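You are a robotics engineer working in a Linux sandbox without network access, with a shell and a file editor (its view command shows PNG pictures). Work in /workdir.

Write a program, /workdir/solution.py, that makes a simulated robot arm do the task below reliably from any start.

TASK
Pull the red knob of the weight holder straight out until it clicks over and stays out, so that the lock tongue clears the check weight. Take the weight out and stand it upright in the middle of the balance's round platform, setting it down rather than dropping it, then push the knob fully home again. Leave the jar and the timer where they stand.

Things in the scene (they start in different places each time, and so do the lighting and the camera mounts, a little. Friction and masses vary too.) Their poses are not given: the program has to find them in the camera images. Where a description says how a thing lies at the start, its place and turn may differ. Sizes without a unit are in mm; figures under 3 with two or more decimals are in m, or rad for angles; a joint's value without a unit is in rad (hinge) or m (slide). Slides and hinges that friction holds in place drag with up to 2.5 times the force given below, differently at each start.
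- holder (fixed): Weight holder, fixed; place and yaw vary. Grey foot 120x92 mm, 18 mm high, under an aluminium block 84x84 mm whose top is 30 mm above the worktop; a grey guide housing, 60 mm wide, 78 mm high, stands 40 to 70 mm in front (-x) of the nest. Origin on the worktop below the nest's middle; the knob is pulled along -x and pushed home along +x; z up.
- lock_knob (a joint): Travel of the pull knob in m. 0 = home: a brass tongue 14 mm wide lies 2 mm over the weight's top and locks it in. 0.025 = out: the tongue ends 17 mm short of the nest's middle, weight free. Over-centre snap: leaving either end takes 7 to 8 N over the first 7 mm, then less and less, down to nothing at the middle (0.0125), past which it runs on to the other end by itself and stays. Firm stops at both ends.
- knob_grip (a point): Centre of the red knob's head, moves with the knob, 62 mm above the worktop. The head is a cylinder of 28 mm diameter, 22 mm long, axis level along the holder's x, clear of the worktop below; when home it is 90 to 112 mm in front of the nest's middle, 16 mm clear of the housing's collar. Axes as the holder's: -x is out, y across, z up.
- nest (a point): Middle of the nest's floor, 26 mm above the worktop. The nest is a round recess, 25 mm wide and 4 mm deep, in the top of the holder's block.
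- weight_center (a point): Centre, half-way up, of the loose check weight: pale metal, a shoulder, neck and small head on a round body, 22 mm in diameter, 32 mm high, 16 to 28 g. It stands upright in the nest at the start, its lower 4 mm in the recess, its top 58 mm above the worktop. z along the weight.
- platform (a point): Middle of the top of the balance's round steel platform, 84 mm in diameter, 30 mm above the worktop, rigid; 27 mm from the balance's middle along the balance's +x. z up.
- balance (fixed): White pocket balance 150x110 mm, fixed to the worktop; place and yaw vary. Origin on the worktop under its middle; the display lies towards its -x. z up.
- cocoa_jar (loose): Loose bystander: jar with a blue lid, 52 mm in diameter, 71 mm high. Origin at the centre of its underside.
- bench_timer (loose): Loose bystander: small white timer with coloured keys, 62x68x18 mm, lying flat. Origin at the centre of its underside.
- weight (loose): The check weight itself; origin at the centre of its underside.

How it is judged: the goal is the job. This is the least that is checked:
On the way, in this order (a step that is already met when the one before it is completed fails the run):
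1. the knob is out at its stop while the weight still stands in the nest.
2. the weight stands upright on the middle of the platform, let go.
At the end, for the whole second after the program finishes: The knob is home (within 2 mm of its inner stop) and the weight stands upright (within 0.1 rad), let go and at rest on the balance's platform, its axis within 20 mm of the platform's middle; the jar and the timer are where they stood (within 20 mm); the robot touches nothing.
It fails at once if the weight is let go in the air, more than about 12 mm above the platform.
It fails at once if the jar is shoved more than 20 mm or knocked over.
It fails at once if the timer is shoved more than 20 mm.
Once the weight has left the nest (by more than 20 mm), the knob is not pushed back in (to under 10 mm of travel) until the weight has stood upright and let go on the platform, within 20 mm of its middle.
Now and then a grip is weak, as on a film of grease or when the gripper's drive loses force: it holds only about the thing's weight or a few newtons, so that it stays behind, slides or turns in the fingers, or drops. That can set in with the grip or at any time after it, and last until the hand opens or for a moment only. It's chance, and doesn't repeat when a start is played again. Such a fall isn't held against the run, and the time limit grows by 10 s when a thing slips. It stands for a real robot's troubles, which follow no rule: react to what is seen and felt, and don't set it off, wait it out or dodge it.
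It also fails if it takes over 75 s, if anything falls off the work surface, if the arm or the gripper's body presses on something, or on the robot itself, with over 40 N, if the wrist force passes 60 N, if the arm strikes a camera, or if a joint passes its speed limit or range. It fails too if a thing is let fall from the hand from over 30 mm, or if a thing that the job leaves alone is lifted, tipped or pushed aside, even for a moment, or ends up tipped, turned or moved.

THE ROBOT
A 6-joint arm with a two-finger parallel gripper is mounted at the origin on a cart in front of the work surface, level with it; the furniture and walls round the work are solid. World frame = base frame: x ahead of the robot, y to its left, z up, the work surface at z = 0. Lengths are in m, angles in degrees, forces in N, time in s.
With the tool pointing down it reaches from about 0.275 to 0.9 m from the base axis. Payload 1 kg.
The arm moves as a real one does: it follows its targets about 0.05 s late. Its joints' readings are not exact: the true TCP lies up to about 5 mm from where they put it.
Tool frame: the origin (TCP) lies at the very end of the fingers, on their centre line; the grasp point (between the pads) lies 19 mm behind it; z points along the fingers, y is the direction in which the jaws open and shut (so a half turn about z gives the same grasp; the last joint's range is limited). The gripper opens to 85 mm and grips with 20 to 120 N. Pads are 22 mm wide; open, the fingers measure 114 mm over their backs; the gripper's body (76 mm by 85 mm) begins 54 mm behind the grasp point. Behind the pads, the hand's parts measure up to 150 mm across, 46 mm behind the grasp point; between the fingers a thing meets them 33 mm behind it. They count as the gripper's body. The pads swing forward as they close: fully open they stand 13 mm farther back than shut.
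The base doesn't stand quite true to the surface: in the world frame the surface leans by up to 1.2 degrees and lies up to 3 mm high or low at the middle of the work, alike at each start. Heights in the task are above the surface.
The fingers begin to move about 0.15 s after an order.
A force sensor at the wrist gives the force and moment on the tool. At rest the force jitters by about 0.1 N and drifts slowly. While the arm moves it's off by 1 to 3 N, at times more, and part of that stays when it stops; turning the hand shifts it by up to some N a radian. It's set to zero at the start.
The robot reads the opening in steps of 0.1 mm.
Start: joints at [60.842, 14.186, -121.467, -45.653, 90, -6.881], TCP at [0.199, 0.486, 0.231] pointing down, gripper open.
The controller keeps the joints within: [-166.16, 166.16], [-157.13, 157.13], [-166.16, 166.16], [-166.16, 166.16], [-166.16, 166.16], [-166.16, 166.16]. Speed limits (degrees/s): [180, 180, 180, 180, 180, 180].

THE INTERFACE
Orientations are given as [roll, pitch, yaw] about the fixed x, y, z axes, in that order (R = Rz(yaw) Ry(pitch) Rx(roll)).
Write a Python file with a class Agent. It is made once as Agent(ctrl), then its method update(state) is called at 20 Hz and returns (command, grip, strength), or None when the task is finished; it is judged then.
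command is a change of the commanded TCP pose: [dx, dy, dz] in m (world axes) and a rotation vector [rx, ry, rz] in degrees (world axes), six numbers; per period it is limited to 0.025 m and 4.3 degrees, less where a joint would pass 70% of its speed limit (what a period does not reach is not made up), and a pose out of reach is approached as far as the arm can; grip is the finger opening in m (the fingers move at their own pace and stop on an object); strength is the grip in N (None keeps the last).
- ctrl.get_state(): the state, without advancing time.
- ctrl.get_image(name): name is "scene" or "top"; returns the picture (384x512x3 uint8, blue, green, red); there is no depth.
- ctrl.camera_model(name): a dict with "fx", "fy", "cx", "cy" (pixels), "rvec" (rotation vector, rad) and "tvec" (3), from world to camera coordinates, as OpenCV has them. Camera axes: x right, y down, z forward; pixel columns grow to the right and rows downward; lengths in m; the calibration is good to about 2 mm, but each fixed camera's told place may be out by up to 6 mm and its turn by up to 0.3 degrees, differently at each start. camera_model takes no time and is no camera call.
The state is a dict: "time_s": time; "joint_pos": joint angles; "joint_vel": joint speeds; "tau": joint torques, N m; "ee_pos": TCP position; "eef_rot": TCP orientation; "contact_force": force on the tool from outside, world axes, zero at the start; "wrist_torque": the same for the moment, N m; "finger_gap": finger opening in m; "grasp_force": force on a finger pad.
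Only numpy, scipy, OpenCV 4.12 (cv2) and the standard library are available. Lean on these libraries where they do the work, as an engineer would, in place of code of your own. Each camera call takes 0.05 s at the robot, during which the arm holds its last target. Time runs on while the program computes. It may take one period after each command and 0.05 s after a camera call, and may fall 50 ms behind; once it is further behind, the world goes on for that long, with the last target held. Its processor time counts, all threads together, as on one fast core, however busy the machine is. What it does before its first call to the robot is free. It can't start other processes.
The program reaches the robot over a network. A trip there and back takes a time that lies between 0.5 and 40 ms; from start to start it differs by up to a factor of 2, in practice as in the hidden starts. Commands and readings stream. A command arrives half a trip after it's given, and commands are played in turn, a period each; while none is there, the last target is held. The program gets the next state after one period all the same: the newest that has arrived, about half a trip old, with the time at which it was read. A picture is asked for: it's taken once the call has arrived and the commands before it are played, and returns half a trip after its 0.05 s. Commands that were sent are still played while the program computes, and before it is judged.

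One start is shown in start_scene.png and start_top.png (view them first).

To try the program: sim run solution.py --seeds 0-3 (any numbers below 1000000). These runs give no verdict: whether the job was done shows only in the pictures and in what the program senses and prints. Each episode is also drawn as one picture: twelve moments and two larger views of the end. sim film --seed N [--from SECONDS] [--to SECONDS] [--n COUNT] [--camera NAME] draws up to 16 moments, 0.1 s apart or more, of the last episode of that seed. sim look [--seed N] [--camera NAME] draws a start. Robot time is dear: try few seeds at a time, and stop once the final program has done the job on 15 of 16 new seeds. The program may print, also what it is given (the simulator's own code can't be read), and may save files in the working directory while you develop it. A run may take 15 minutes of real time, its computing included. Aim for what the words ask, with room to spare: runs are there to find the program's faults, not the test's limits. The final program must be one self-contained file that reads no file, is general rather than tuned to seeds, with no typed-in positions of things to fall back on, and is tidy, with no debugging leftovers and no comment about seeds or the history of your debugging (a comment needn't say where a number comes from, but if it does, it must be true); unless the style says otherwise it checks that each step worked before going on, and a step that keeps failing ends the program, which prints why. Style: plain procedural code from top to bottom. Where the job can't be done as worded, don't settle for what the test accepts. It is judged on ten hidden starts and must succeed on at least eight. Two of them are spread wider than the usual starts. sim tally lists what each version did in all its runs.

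View /workdir/start_scene.png

View /workdir/start_top.png

```bash
cd /workdir; ls -la; sim --help; sim run --help; sim look --help; sim film --help; nproc; python3 -c "import cv2,scipy;print(cv2.__version__,scipy.__version__)"
```

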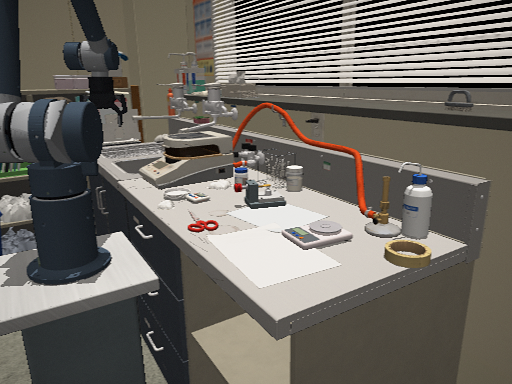

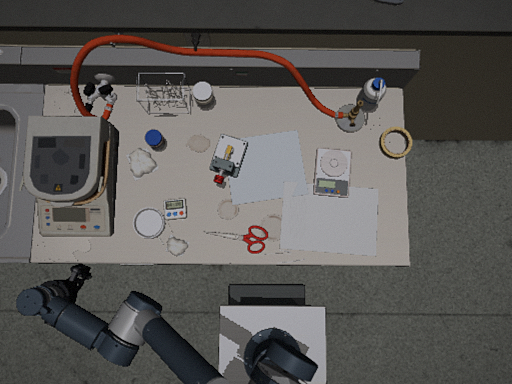

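```text
total 628
drwxr-xr-x  3 agent agent   4096 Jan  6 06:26 .
drwxr-xr-x 23 root  root    4096 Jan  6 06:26 ..
drwxr-xr-x  2 agent agent   4096 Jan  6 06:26 pics
-rw-r--r--  1 agent agent 295704 Jan  1  1970 start_scene.png
-rw-r--r--  1 agent agent 328065 Jan  1  1970 start_top.png
usage: sim [-h] {run,look,film,tally} ...

positional arguments:
  {run,look,film,tally}

options:
  -h, --help            show this help message and exit
usage: sim run [-h] [--seeds SEEDS] [--film] program

positional arguments:
  program

options:
  -h, --help     show this help message and exit
  --seeds SEEDS
  --film
usage: sim look [-h] [--seed SEED] [--camera CAMERA]

options:
  -h, --help       show this help message and exit
  --seed SEED
  --camera CAMERA
usage: sim film [-h] [--seed SEED] [--from START] [--to STOP] [--n N]
                [--camera CAMERA]

options:
  -h, --help       show this help message and exit
  --seed SEED
  --from START
  --to STOP
  --n N
  --camera CAMERA
4
4.12.0 1.16.1
```

```bash
cd /workdir; sim look --seed 1; sim look --seed 2 --camera top; ls pics; mkdir -p dev; cat > dev/probe.py <<'E'
import numpy as np, cv2, pickle, time, glob
class Agent:
    def __init__(s, ctrl):
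        d={}
        for n in ('scene','top'):
            d[n]=[ctrl.get_image(n) for _ in range(3)]; d[n+'_m']=ctrl.camera_model(n); print(d[n+'_m'])
        print(ctrl.get_state())
        pickle.dump(d,open('/workdir/dev/p_%d.pkl'%len(glob.glob('/workdir/dev/p_*.pkl')),'wb'))
    def update(s,st): return None
E
sim run dev/probe.py --seeds 0; ls . dev pics
```

```text
picture: /workdir/pics/look_1.png
picture: /workdir/pics/look_2.png
look_1.png
look_2.png
seed 0: ran (1.7 s)
  peaks (forces smoothed over 0.04 s; joint_speed as a share of its limit): {'wrist_N': 0.03, 'joint_speed': 0.0}
  printed:
    {'fx': 391.80874163884005, 'fy': 391.80874163884005, 'cx': 257.01779392893826, 'cy': 190.51201451461264, 'rvec': array([ 1.76845613, -0.52844366,  0.35436867]), 'tvec': array([-0.40823253,  0.15118999,  0.90358393])}
    {'fx': 448.71425557473316, 'fy': 448.71425557473316, 'cx': 258.81447093955575, 'cy': 187.21698210198466, 'rvec': array([ 2.13455778, -2.13112592,  0.1554369 ]), 'tvec': array([0.05184626, 0.52445587, 1.29692798])}
    {'time_s': 0.3917, 'joint_pos': array([  60.84333866,   14.18543908, -121.46751271,  -45.30176334,
             90.00022149,   -6.88111913]), 'joint_vel': array([ 0.06891082, -0.03709718,  0.01236427,  0.06391099,  0.02883171,
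            0.01514106]), 'tau': array([-1.50598905e-02, -2.81262595e+01,  1.55786048e+01, -3.49159889e+00,
           -9.73579609e-03, -7.96994916e-03]), 'ee_pos': array([0.19831602, 0.48460346, 0.23015498]), 'eef_rot': array([-179.95770381,    0.34863223,   67.72458579]), 'contact_force': array([-0.0437232 , -0.08623006, -0.00333744]), 'wrist_torque': array([-0.01032853,  0.00350018,  0.000741  ]), 'grasp_force': 0.0, 'finger_gap': 0.08536200000000001}
1 run
.:
dev
pics
start_scene.png
start_top.png

dev:
p_0.pkl
probe.py

pics:
look_1.png
look_2.png
```

View /workdir/pics/look_1.png

```bash
cd /workdir; cat > dev/z.py <<'E'
import pickle,cv2,numpy as np
d=pickle.load(open('dev/p_0.pkl','rb'))
for n in ('scene','top'):
    m=d[n+'_m'];R=cv2.Rodrigues(m['rvec'])[0];print(n,-R.T@m['tvec'],R[2], np.std(d[n][0].astype(float)-d[n][1])/1.414)
a=cv2.resize(d['top'][0][110:240,130:380],None,fx=6,fy=6,interpolation=cv2.INTER_CUBIC)
b=cv2.resize(d['scene'][0][150:260,150:400],None,fx=6,fy=6,interpolation=cv2.INTER_CUBIC)
cv2.imwrite('dev/z.png',np.vstack([a,b]))
print(np.abs(cv2.imread('start_top.png').astype(int)-d['top'][0]).mean())
E
python3 dev/z.py; python3 -c "
import cv2
print(cv2.imread('pics/look_1.png').shape,cv2.imread('pics/look_2.png').shape)"
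```

View /workdir/dev/z.png

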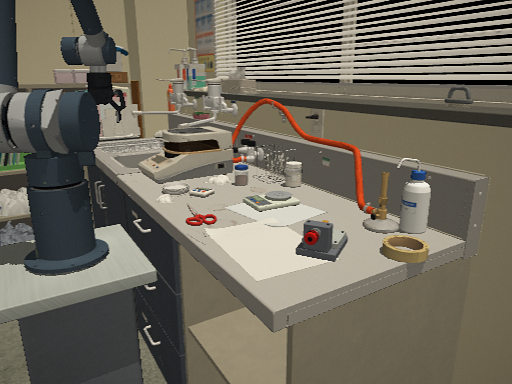

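```text
scene [-0.07884127 -0.9314071   0.36364956] [ 0.49919576  0.82737183 -0.25740912] 1.0398334113610839
top [0.31301885 0.03507714 1.36402089] [ 0.15785253  0.01315452 -0.98737507] 1.992731884500453
22.72550286187066
(384, 512, 3) (384, 512, 3)
```

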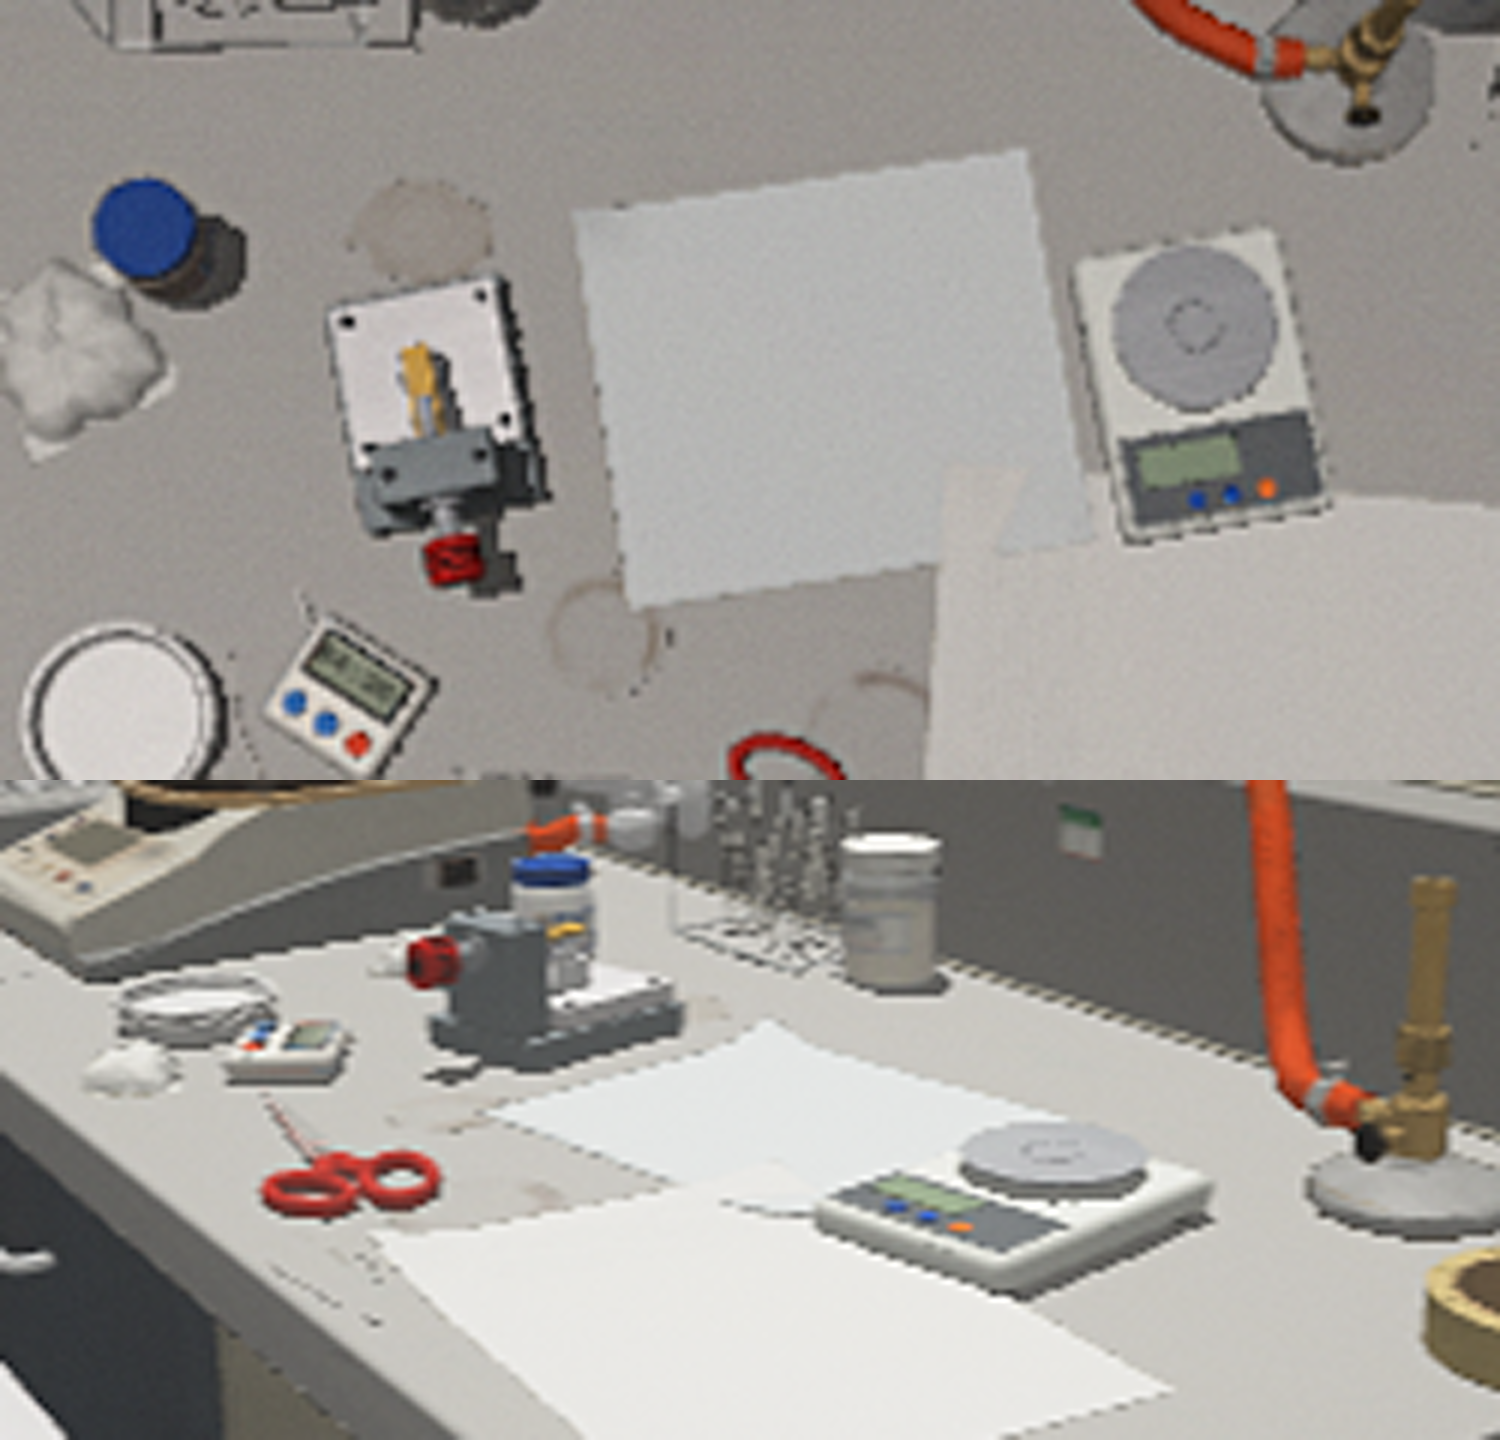

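```bash
cd /workdir; mkdir -p dev/looks; time for s in $(seq 1 40); do sim look --seed $s --camera top >/dev/null; cp pics/look_$s.png dev/looks/top_$s.png; sim look --seed $s --camera scene >/dev/null; mv pics/look_$s.png dev/looks/scene_$s.png; done; python3 -c "
import cv2,numpy as np
for k in range(2):
  t=[cv2.resize(cv2.imread('dev/looks/top_%d.png'%s)[70:290,90:430],None,fx=1.4,fy=1.4,interpolation=cv2.INTER_CUBIC) for s in range(1+20*k,21+20*k)]
  cv2.imwrite('dev/m%d.png'%k,np.vstack([np.hstack(t[i:i+4]) for i in range(0,20,4)]))
"; sim tally
```

View /workdir/dev/m0.png

View /workdir/dev/m1.png

```text
version 1, dev/probe.py: 1 runs, on seeds 0; peak wrist force 0 N, highest fall 0 mm, largest shift of a thing to be left alone 0 mm
The program as it stands hasn't run.

real	5m51.928s
user	0m5.058s
sys	0m2.048s
```

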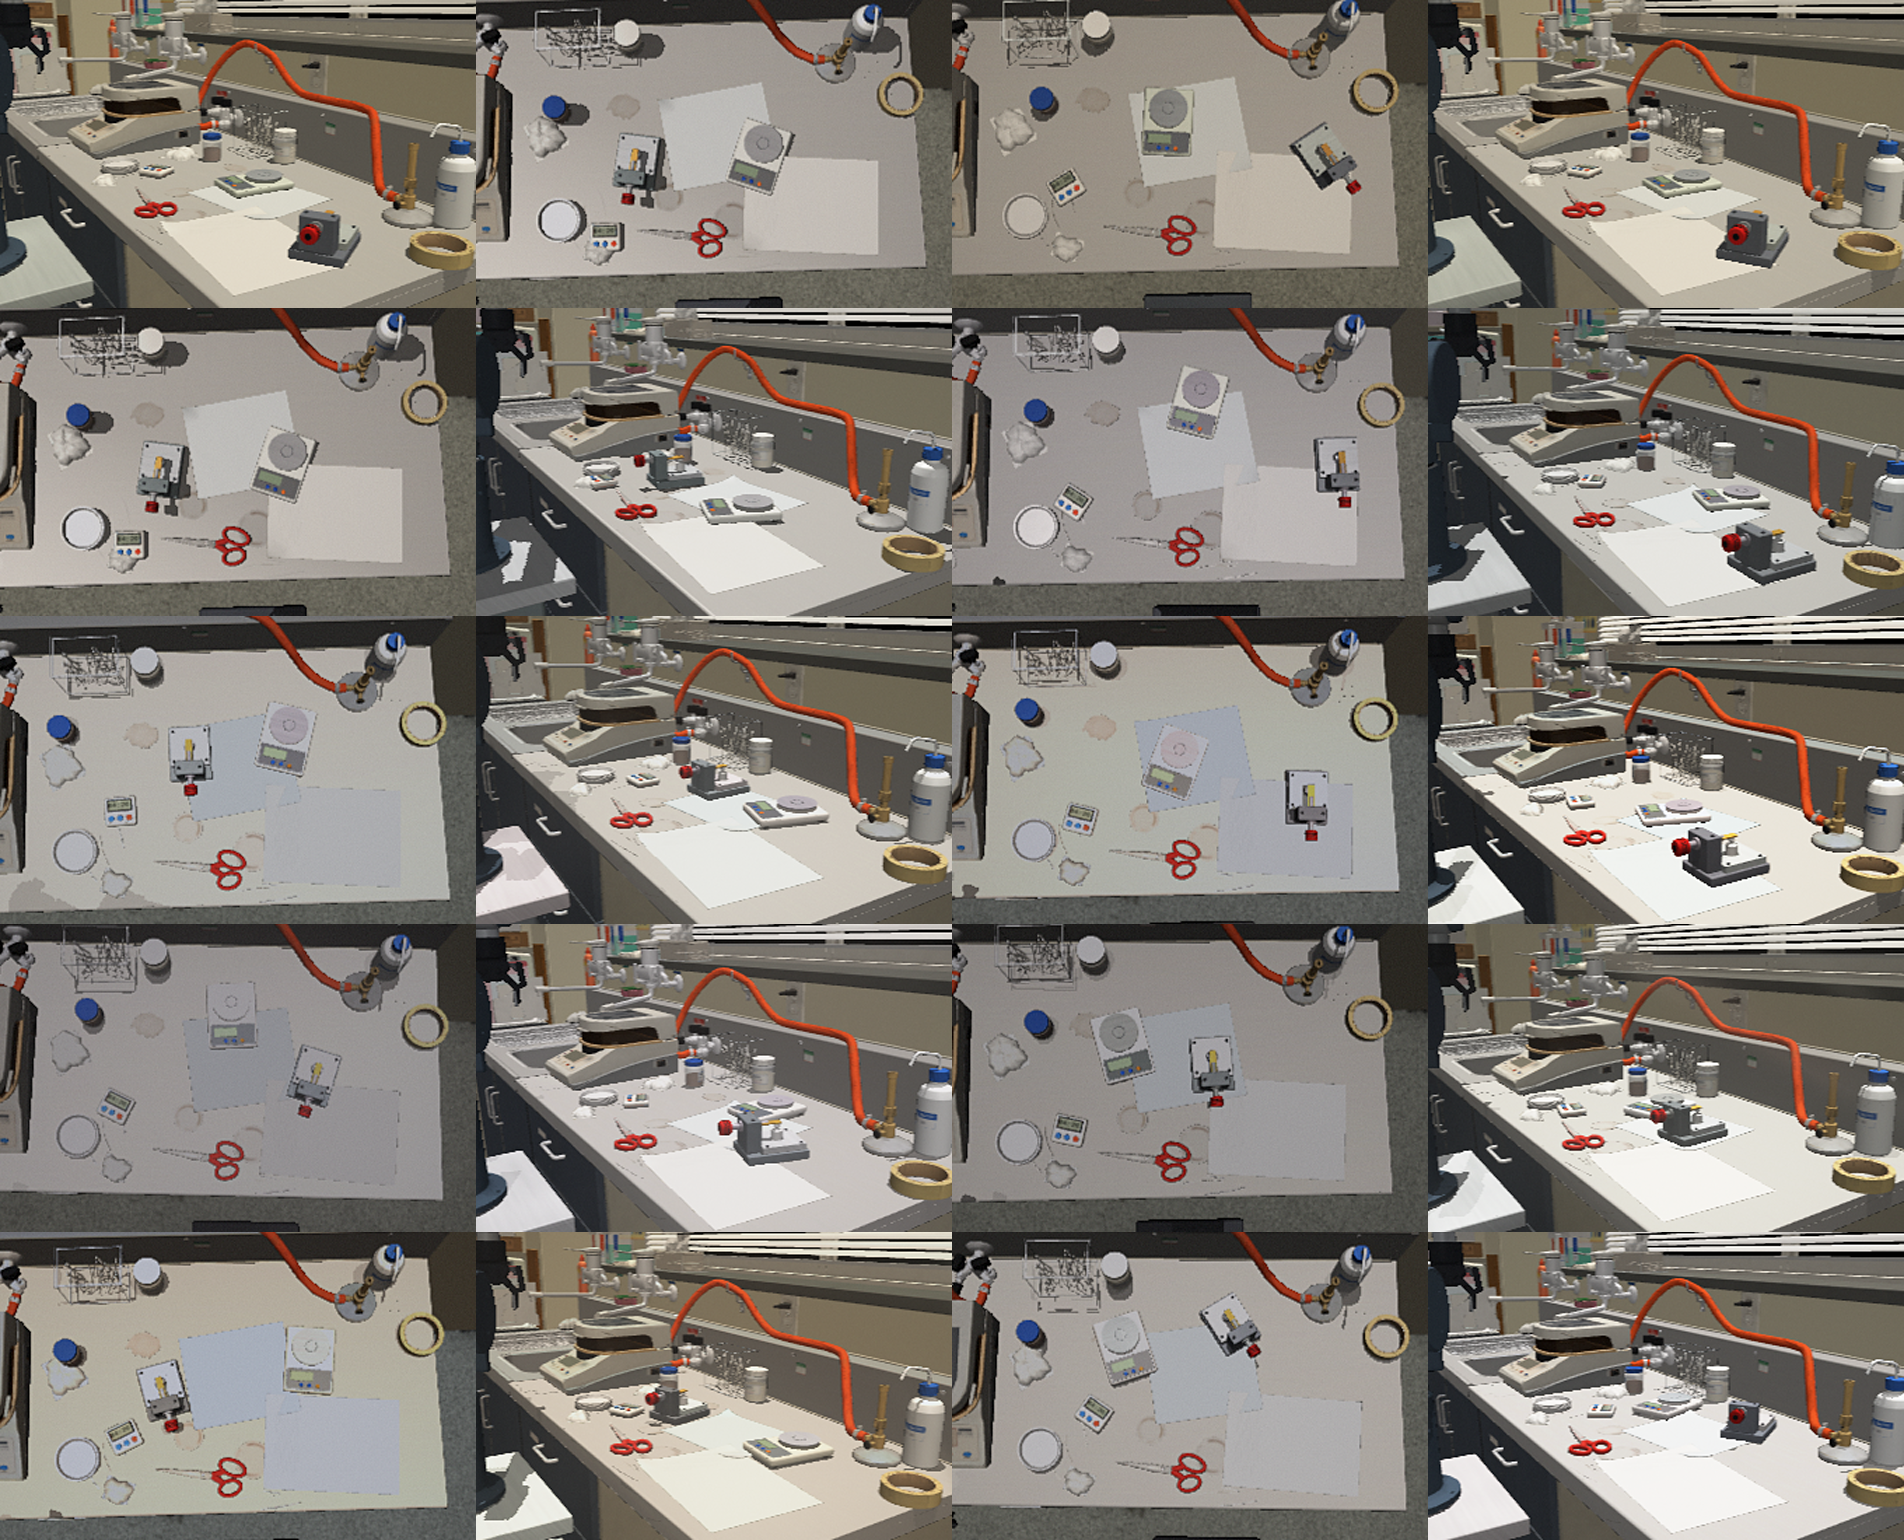

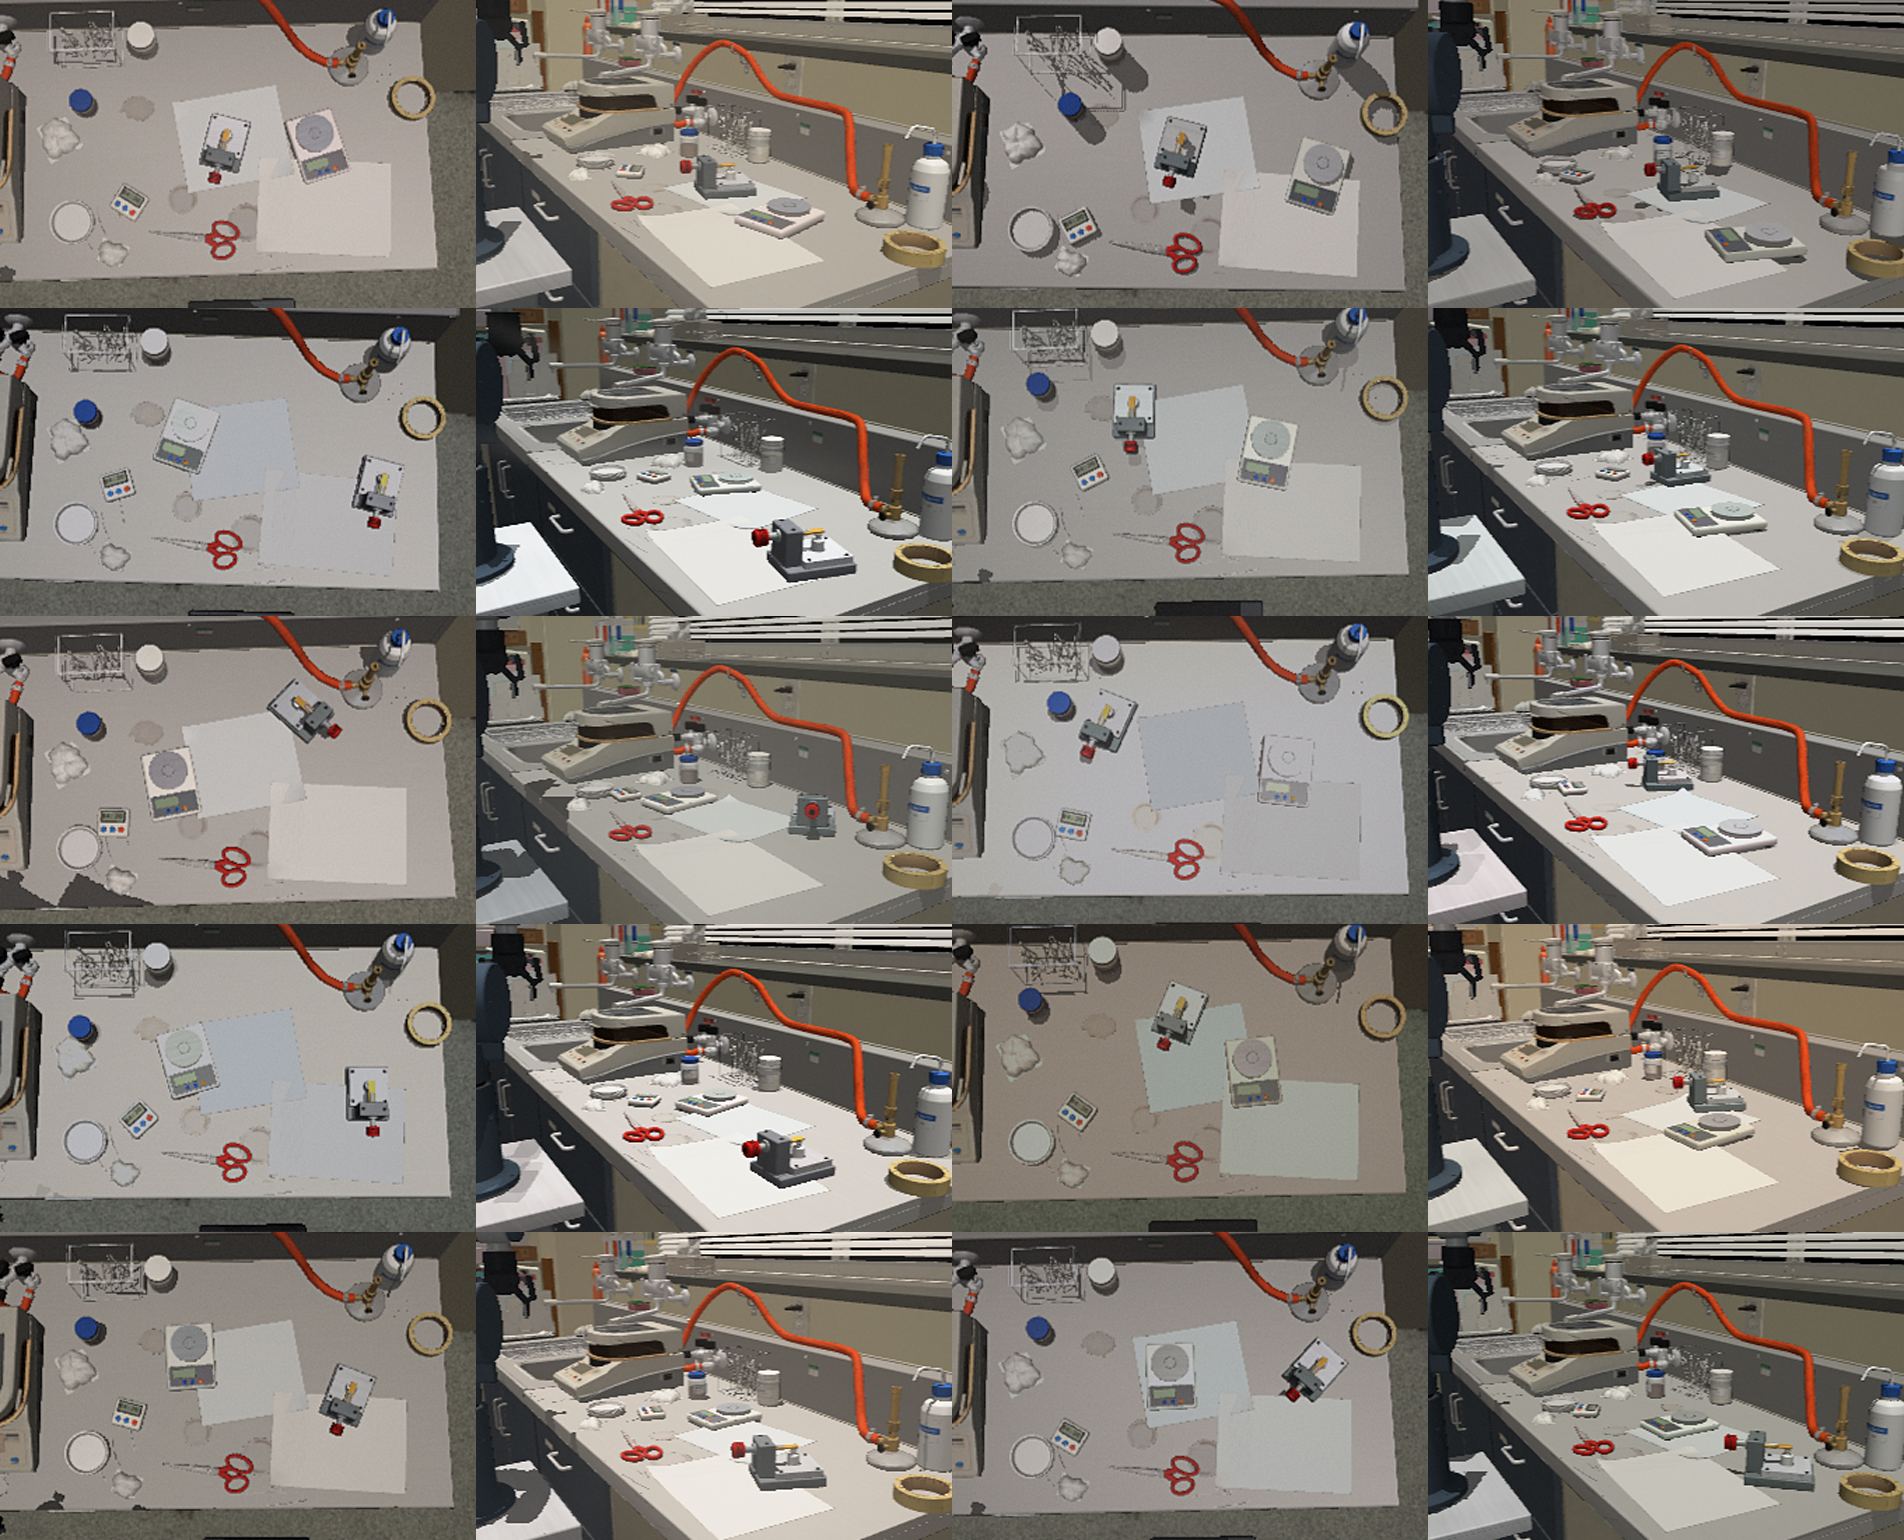

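```bash
cd /workdir; ls pics | wc -l; sim run dev/probe.py --seeds 1-7 | grep -v "^ " ; ls dev; cat > dev/z.py <<'E'
import pickle,cv2,numpy as np
T=[];S=[]
for i in range(8):
    d=pickle.load(open('dev/p_%d.pkl'%i,'rb'))
    for n in ('scene','top'):
        m=d[n+'_m'];R=cv2.Rodrigues(m['rvec'])[0];print(n,(-R.T@m['tvec']).round(3),R[2].round(3),round(m['fx'],1),round(m['cx'],1),round(m['cy'],1))
    T.append(cv2.resize(np.mean(d['top'],0).astype(np.uint8)[110:240,170:400],None,fx=4,fy=4,interpolation=cv2.INTER_CUBIC))
cv2.imwrite('dev/z.png',np.vstack([np.hstack(T[i:i+2]) for i in range(0,8,2)]))
E
python3 dev/z.py
```

View /workdir/dev/z.png

```text
42
seed 1: ran (1.72 s)
seed 2: ran (1.7 s)
seed 3: ran (1.72 s)
seed 4: ran (1.7 s)
seed 5: ran (1.74 s)
seed 6: ran (1.74 s)
seed 7: ran (1.72 s)
7 run
looks
m0.png
m1.png
p_0.pkl
p_1.pkl
p_2.pkl
p_3.pkl
p_4.pkl
p_5.pkl
p_6.pkl
p_7.pkl
probe.py
z.png
z.py
scene [-0.079 -0.931  0.364] [ 0.499  0.827 -0.257] 391.8 257.0 190.5
top [0.313 0.035 1.364] [ 0.158  0.013 -0.987] 448.7 258.8 187.2
scene [-0.084 -0.932  0.372] [ 0.504  0.822 -0.267] 391.8 257.0 190.5
top [0.299 0.016 1.388] [ 0.154  0.018 -0.988] 448.7 258.8 187.2
scene [-0.063 -0.913  0.367] [ 0.507  0.821 -0.262] 391.8 257.0 190.5
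top [0.313 0.024 1.359] [ 0.134  0.008 -0.991] 448.7 258.8 187.2
scene [-0.074 -0.92   0.377] [ 0.492  0.83  -0.261] 391.8 257.0 190.5
top [0.314 0.016 1.383] [ 0.141  0.018 -0.99 ] 448.7 258.8 187.2
scene [-0.068 -0.91   0.388] [ 0.503  0.815 -0.288] 391.8 257.0 190.5
top [0.315 0.023 1.356] [ 0.16   0.006 -0.987] 448.7 258.8 187.2
scene [-0.072 -0.904  0.365] [ 0.517  0.82  -0.244] 391.8 257.0 190.5
top [0.289 0.022 1.386] [ 0.165  0.011 -0.986] 448.7 258.8 187.2
scene [-0.061 -0.904  0.389] [ 0.502  0.822 -0.267] 391.8 257.0 190.5
top [0.297 0.004 1.387] [ 0.15   0.02  -0.988] 448.7 258.8 187.2
scene [-0.093 -0.925  0.361] [ 0.527  0.816 -0.238] 391.8 257.0 190.5
top [0.314 0.033 1.356] [ 0.141 -0.012 -0.99 ] 448.7 258.8 187.2
```

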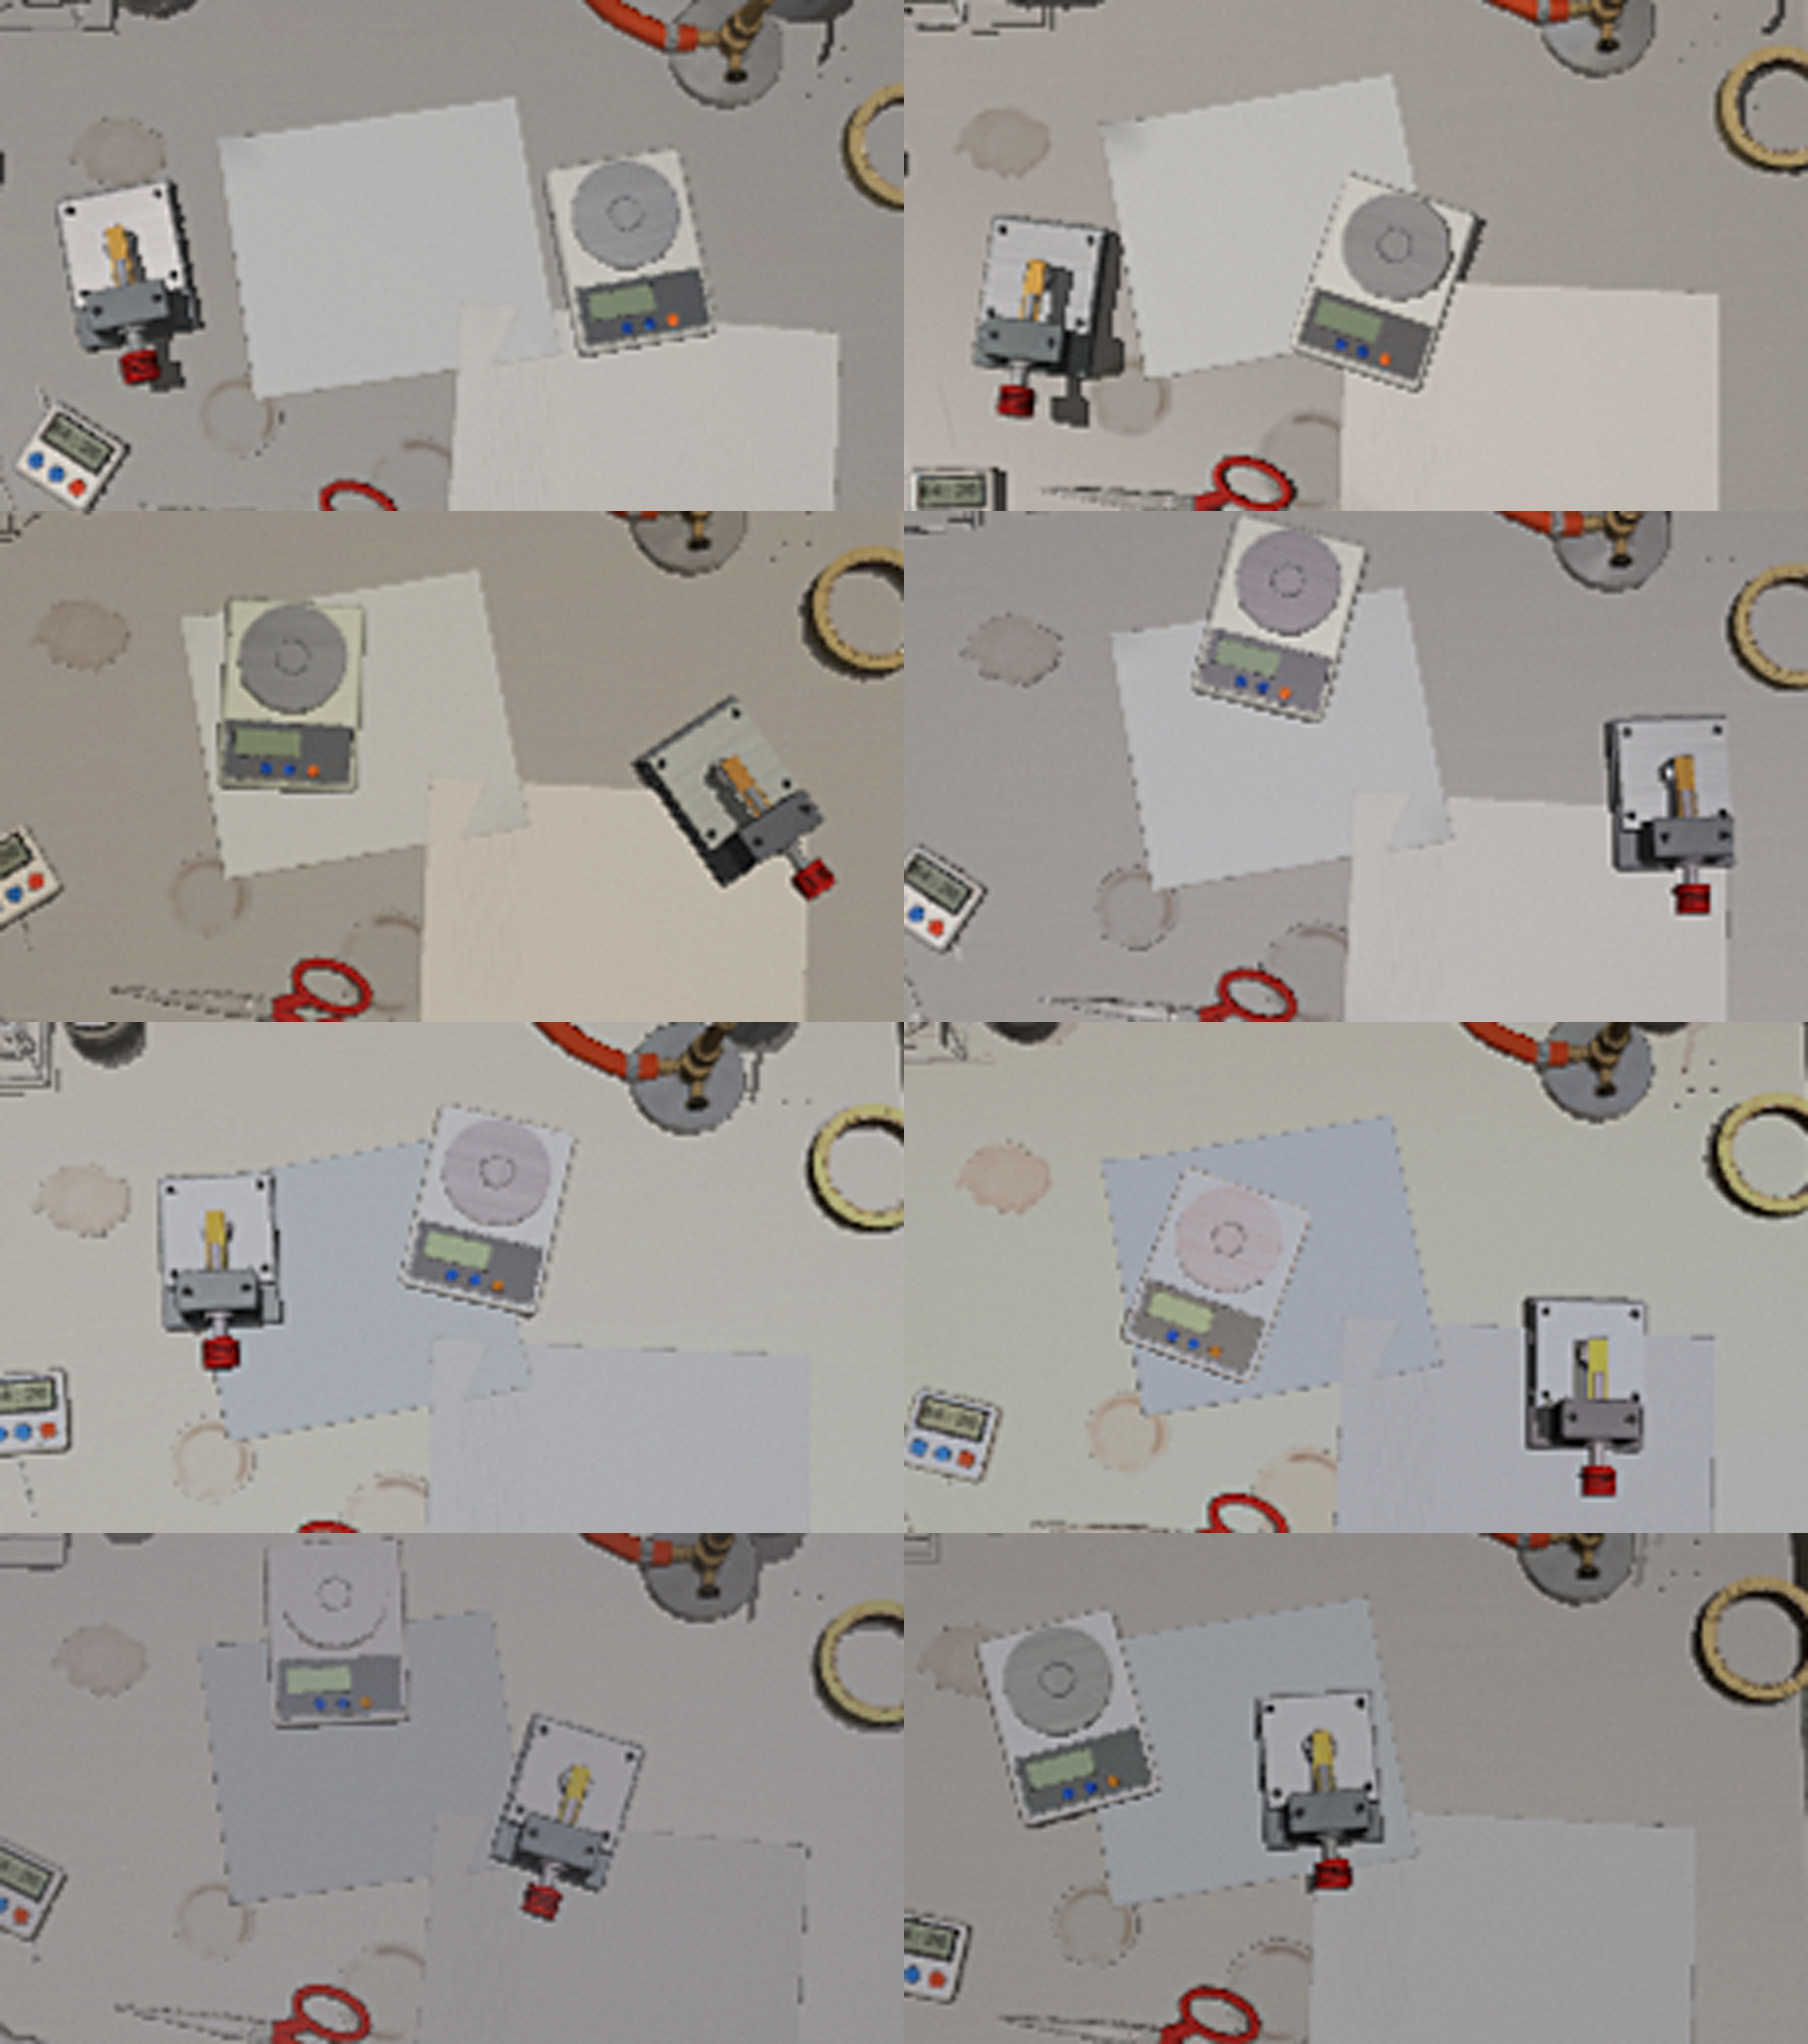

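```bash
cd /workdir; cat > dev/c.py <<'E'
import pickle,cv2,numpy as np
def load(i):
    d=pickle.load(open('/workdir/dev/p_%d.pkl'%i,'rb'));return d
def cam(m):
    R=cv2.Rodrigues(m['rvec'])[0];K=np.array([[m['fx'],0,m['cx']],[0,m['fy'],m['cy']],[0,0,1]]);return K@np.c_[R,m['tvec']]
def proj(P,X):
    h=np.asarray(X)@P[:,:3].T+P[:,3];return h[...,:2]/h[...,2:]
def back(P,uv,z):
    H=np.c_[P[:,0],P[:,1],P[:,2]*z+P[:,3]];h=np.linalg.solve(H,[*uv,1]);return h[:2]/h[2]
def rect(img,P,pose,z,xr,yr,s):
    x,y=np.meshgrid(np.arange(*xr,s),np.arange(yr[1],yr[0],-s))
    c,n=np.cos(pose[2]),np.sin(pose[2])
    uv=proj(P,np.stack([pose[0]+c*x-n*y,pose[1]+n*x+c*y,0*x+z],-1)).astype(np.float32)
    return cv2.remap(img,uv[...,0],uv[...,1],cv2.INTER_CUBIC)
E
cat > dev/z.py <<'E'
import sys;sys.path.insert(0,'dev')
from c import *
k=1840/1808/4
# hand-picked: knob, tongue end, platform centre, middle key
pts=[((139,367),(117,240),(625,213),(650,324)),((1016,400),(1035,272),(1394,244),(1362,352)),((813,880),(735,770),(292,656),(289,769)),((1692,898),(1683,770),(1287,580),(1262,687)),((220,1353),(215,1225),(496,1171),(474,1279)),((1597,1480),(1597,1352),(1228,1238),(1193,1343)),((541,1902),(578,1778),(335,1593),(342,1703)),((1332,1873),(1322,1745),(1057,1679),(1090,1787))]
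A={}
for i in range(8):
    d=load(i);P=cam(d['top_m']);im=np.mean(d['top'],0).astype(np.float32)
    uv=[((p[0]-904*(i%2)+.5)*k+170-.5,(p[1]-511*(i//2)+.5)*k+110-.5) for p in pts[i]]
    kn,t=back(P,uv[0],.064),back(P,uv[1],.064);u=(t-kn)/np.linalg.norm(t-kn)
    hp=[*(kn+.101*u),np.arctan2(u[1],u[0])]
    c,b=back(P,uv[2],.03),back(P,uv[3],.022);bp=[*c,np.arctan2(*(c-b)[::-1])]
    print(np.round(hp,3),np.round(bp,3),np.linalg.norm(c-b))
    for n,p,z in (('a',hp,.03),('b',hp,.064),('c',hp,.078),('d',bp,.021)):
        A.setdefault(n,[]).append(rect(im,P,p,z,(-.125,.065),(-.07,.07),.00025))
o=[]
for n in 'abcd':
    m=np.clip(np.mean(A[n],0)*1.3,0,255).astype(np.uint8)
    for x in range(-120,61,10): cv2.line(m,((x+125)*4,0),((x+125)*4,12),(0,255,0));cv2.putText(m,str(x),((x+125)*4-12,24),0,.35,(0,0,0))
    for y in range(-60,61,10): cv2.line(m,(0,(70-y)*4),(12,(70-y)*4),(0,255,0));cv2.putText(m,str(y),(14,(70-y)*4+4),0,.35,(0,0,0))
    o.append(m)
cv2.imwrite('dev/z.png',np.vstack([np.hstack(o[:2]),np.hstack(o[2:])]))
S=[cv2.resize(np.mean(load(i)['scene'],0).astype(np.uint8)[170:270,220:380],None,fx=6,fy=6,interpolation=cv2.INTER_CUBIC) for i in (3,5,6,4)]
cv2.imwrite('dev/z2.png',np.vstack([np.hstack(S[:2]),np.hstack(S[2:])]))
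E
python3 dev/z.py
```

View /workdir/dev/z.png

View /workdir/dev/z2.png

```text
[0.573 0.229 0.192] [ 0.598 -0.159  0.213] 0.0872711853409301
[ 0.538  0.207 -0.156] [ 0.555 -0.07  -0.324] 0.08782141294883605
[ 0.518 -0.249  0.57 ] [ 0.617  0.078 -0.045] 0.08687439751686955
[ 0.536 -0.284  0.023] [ 0.695  0.012 -0.244] 0.08673971068201745
[0.609 0.13  0.018] [ 0.647 -0.086 -0.239] 0.08507072400010326
[ 0.49  -0.222 -0.052] [ 0.588  0.057 -0.342] 0.08672394722843817
[ 0.55  -0.142 -0.279] [0.7   0.048 0.086] 0.08785383660204797
[ 0.572 -0.034  0.056] [0.628 0.167 0.286] 0.08669377513396916
```

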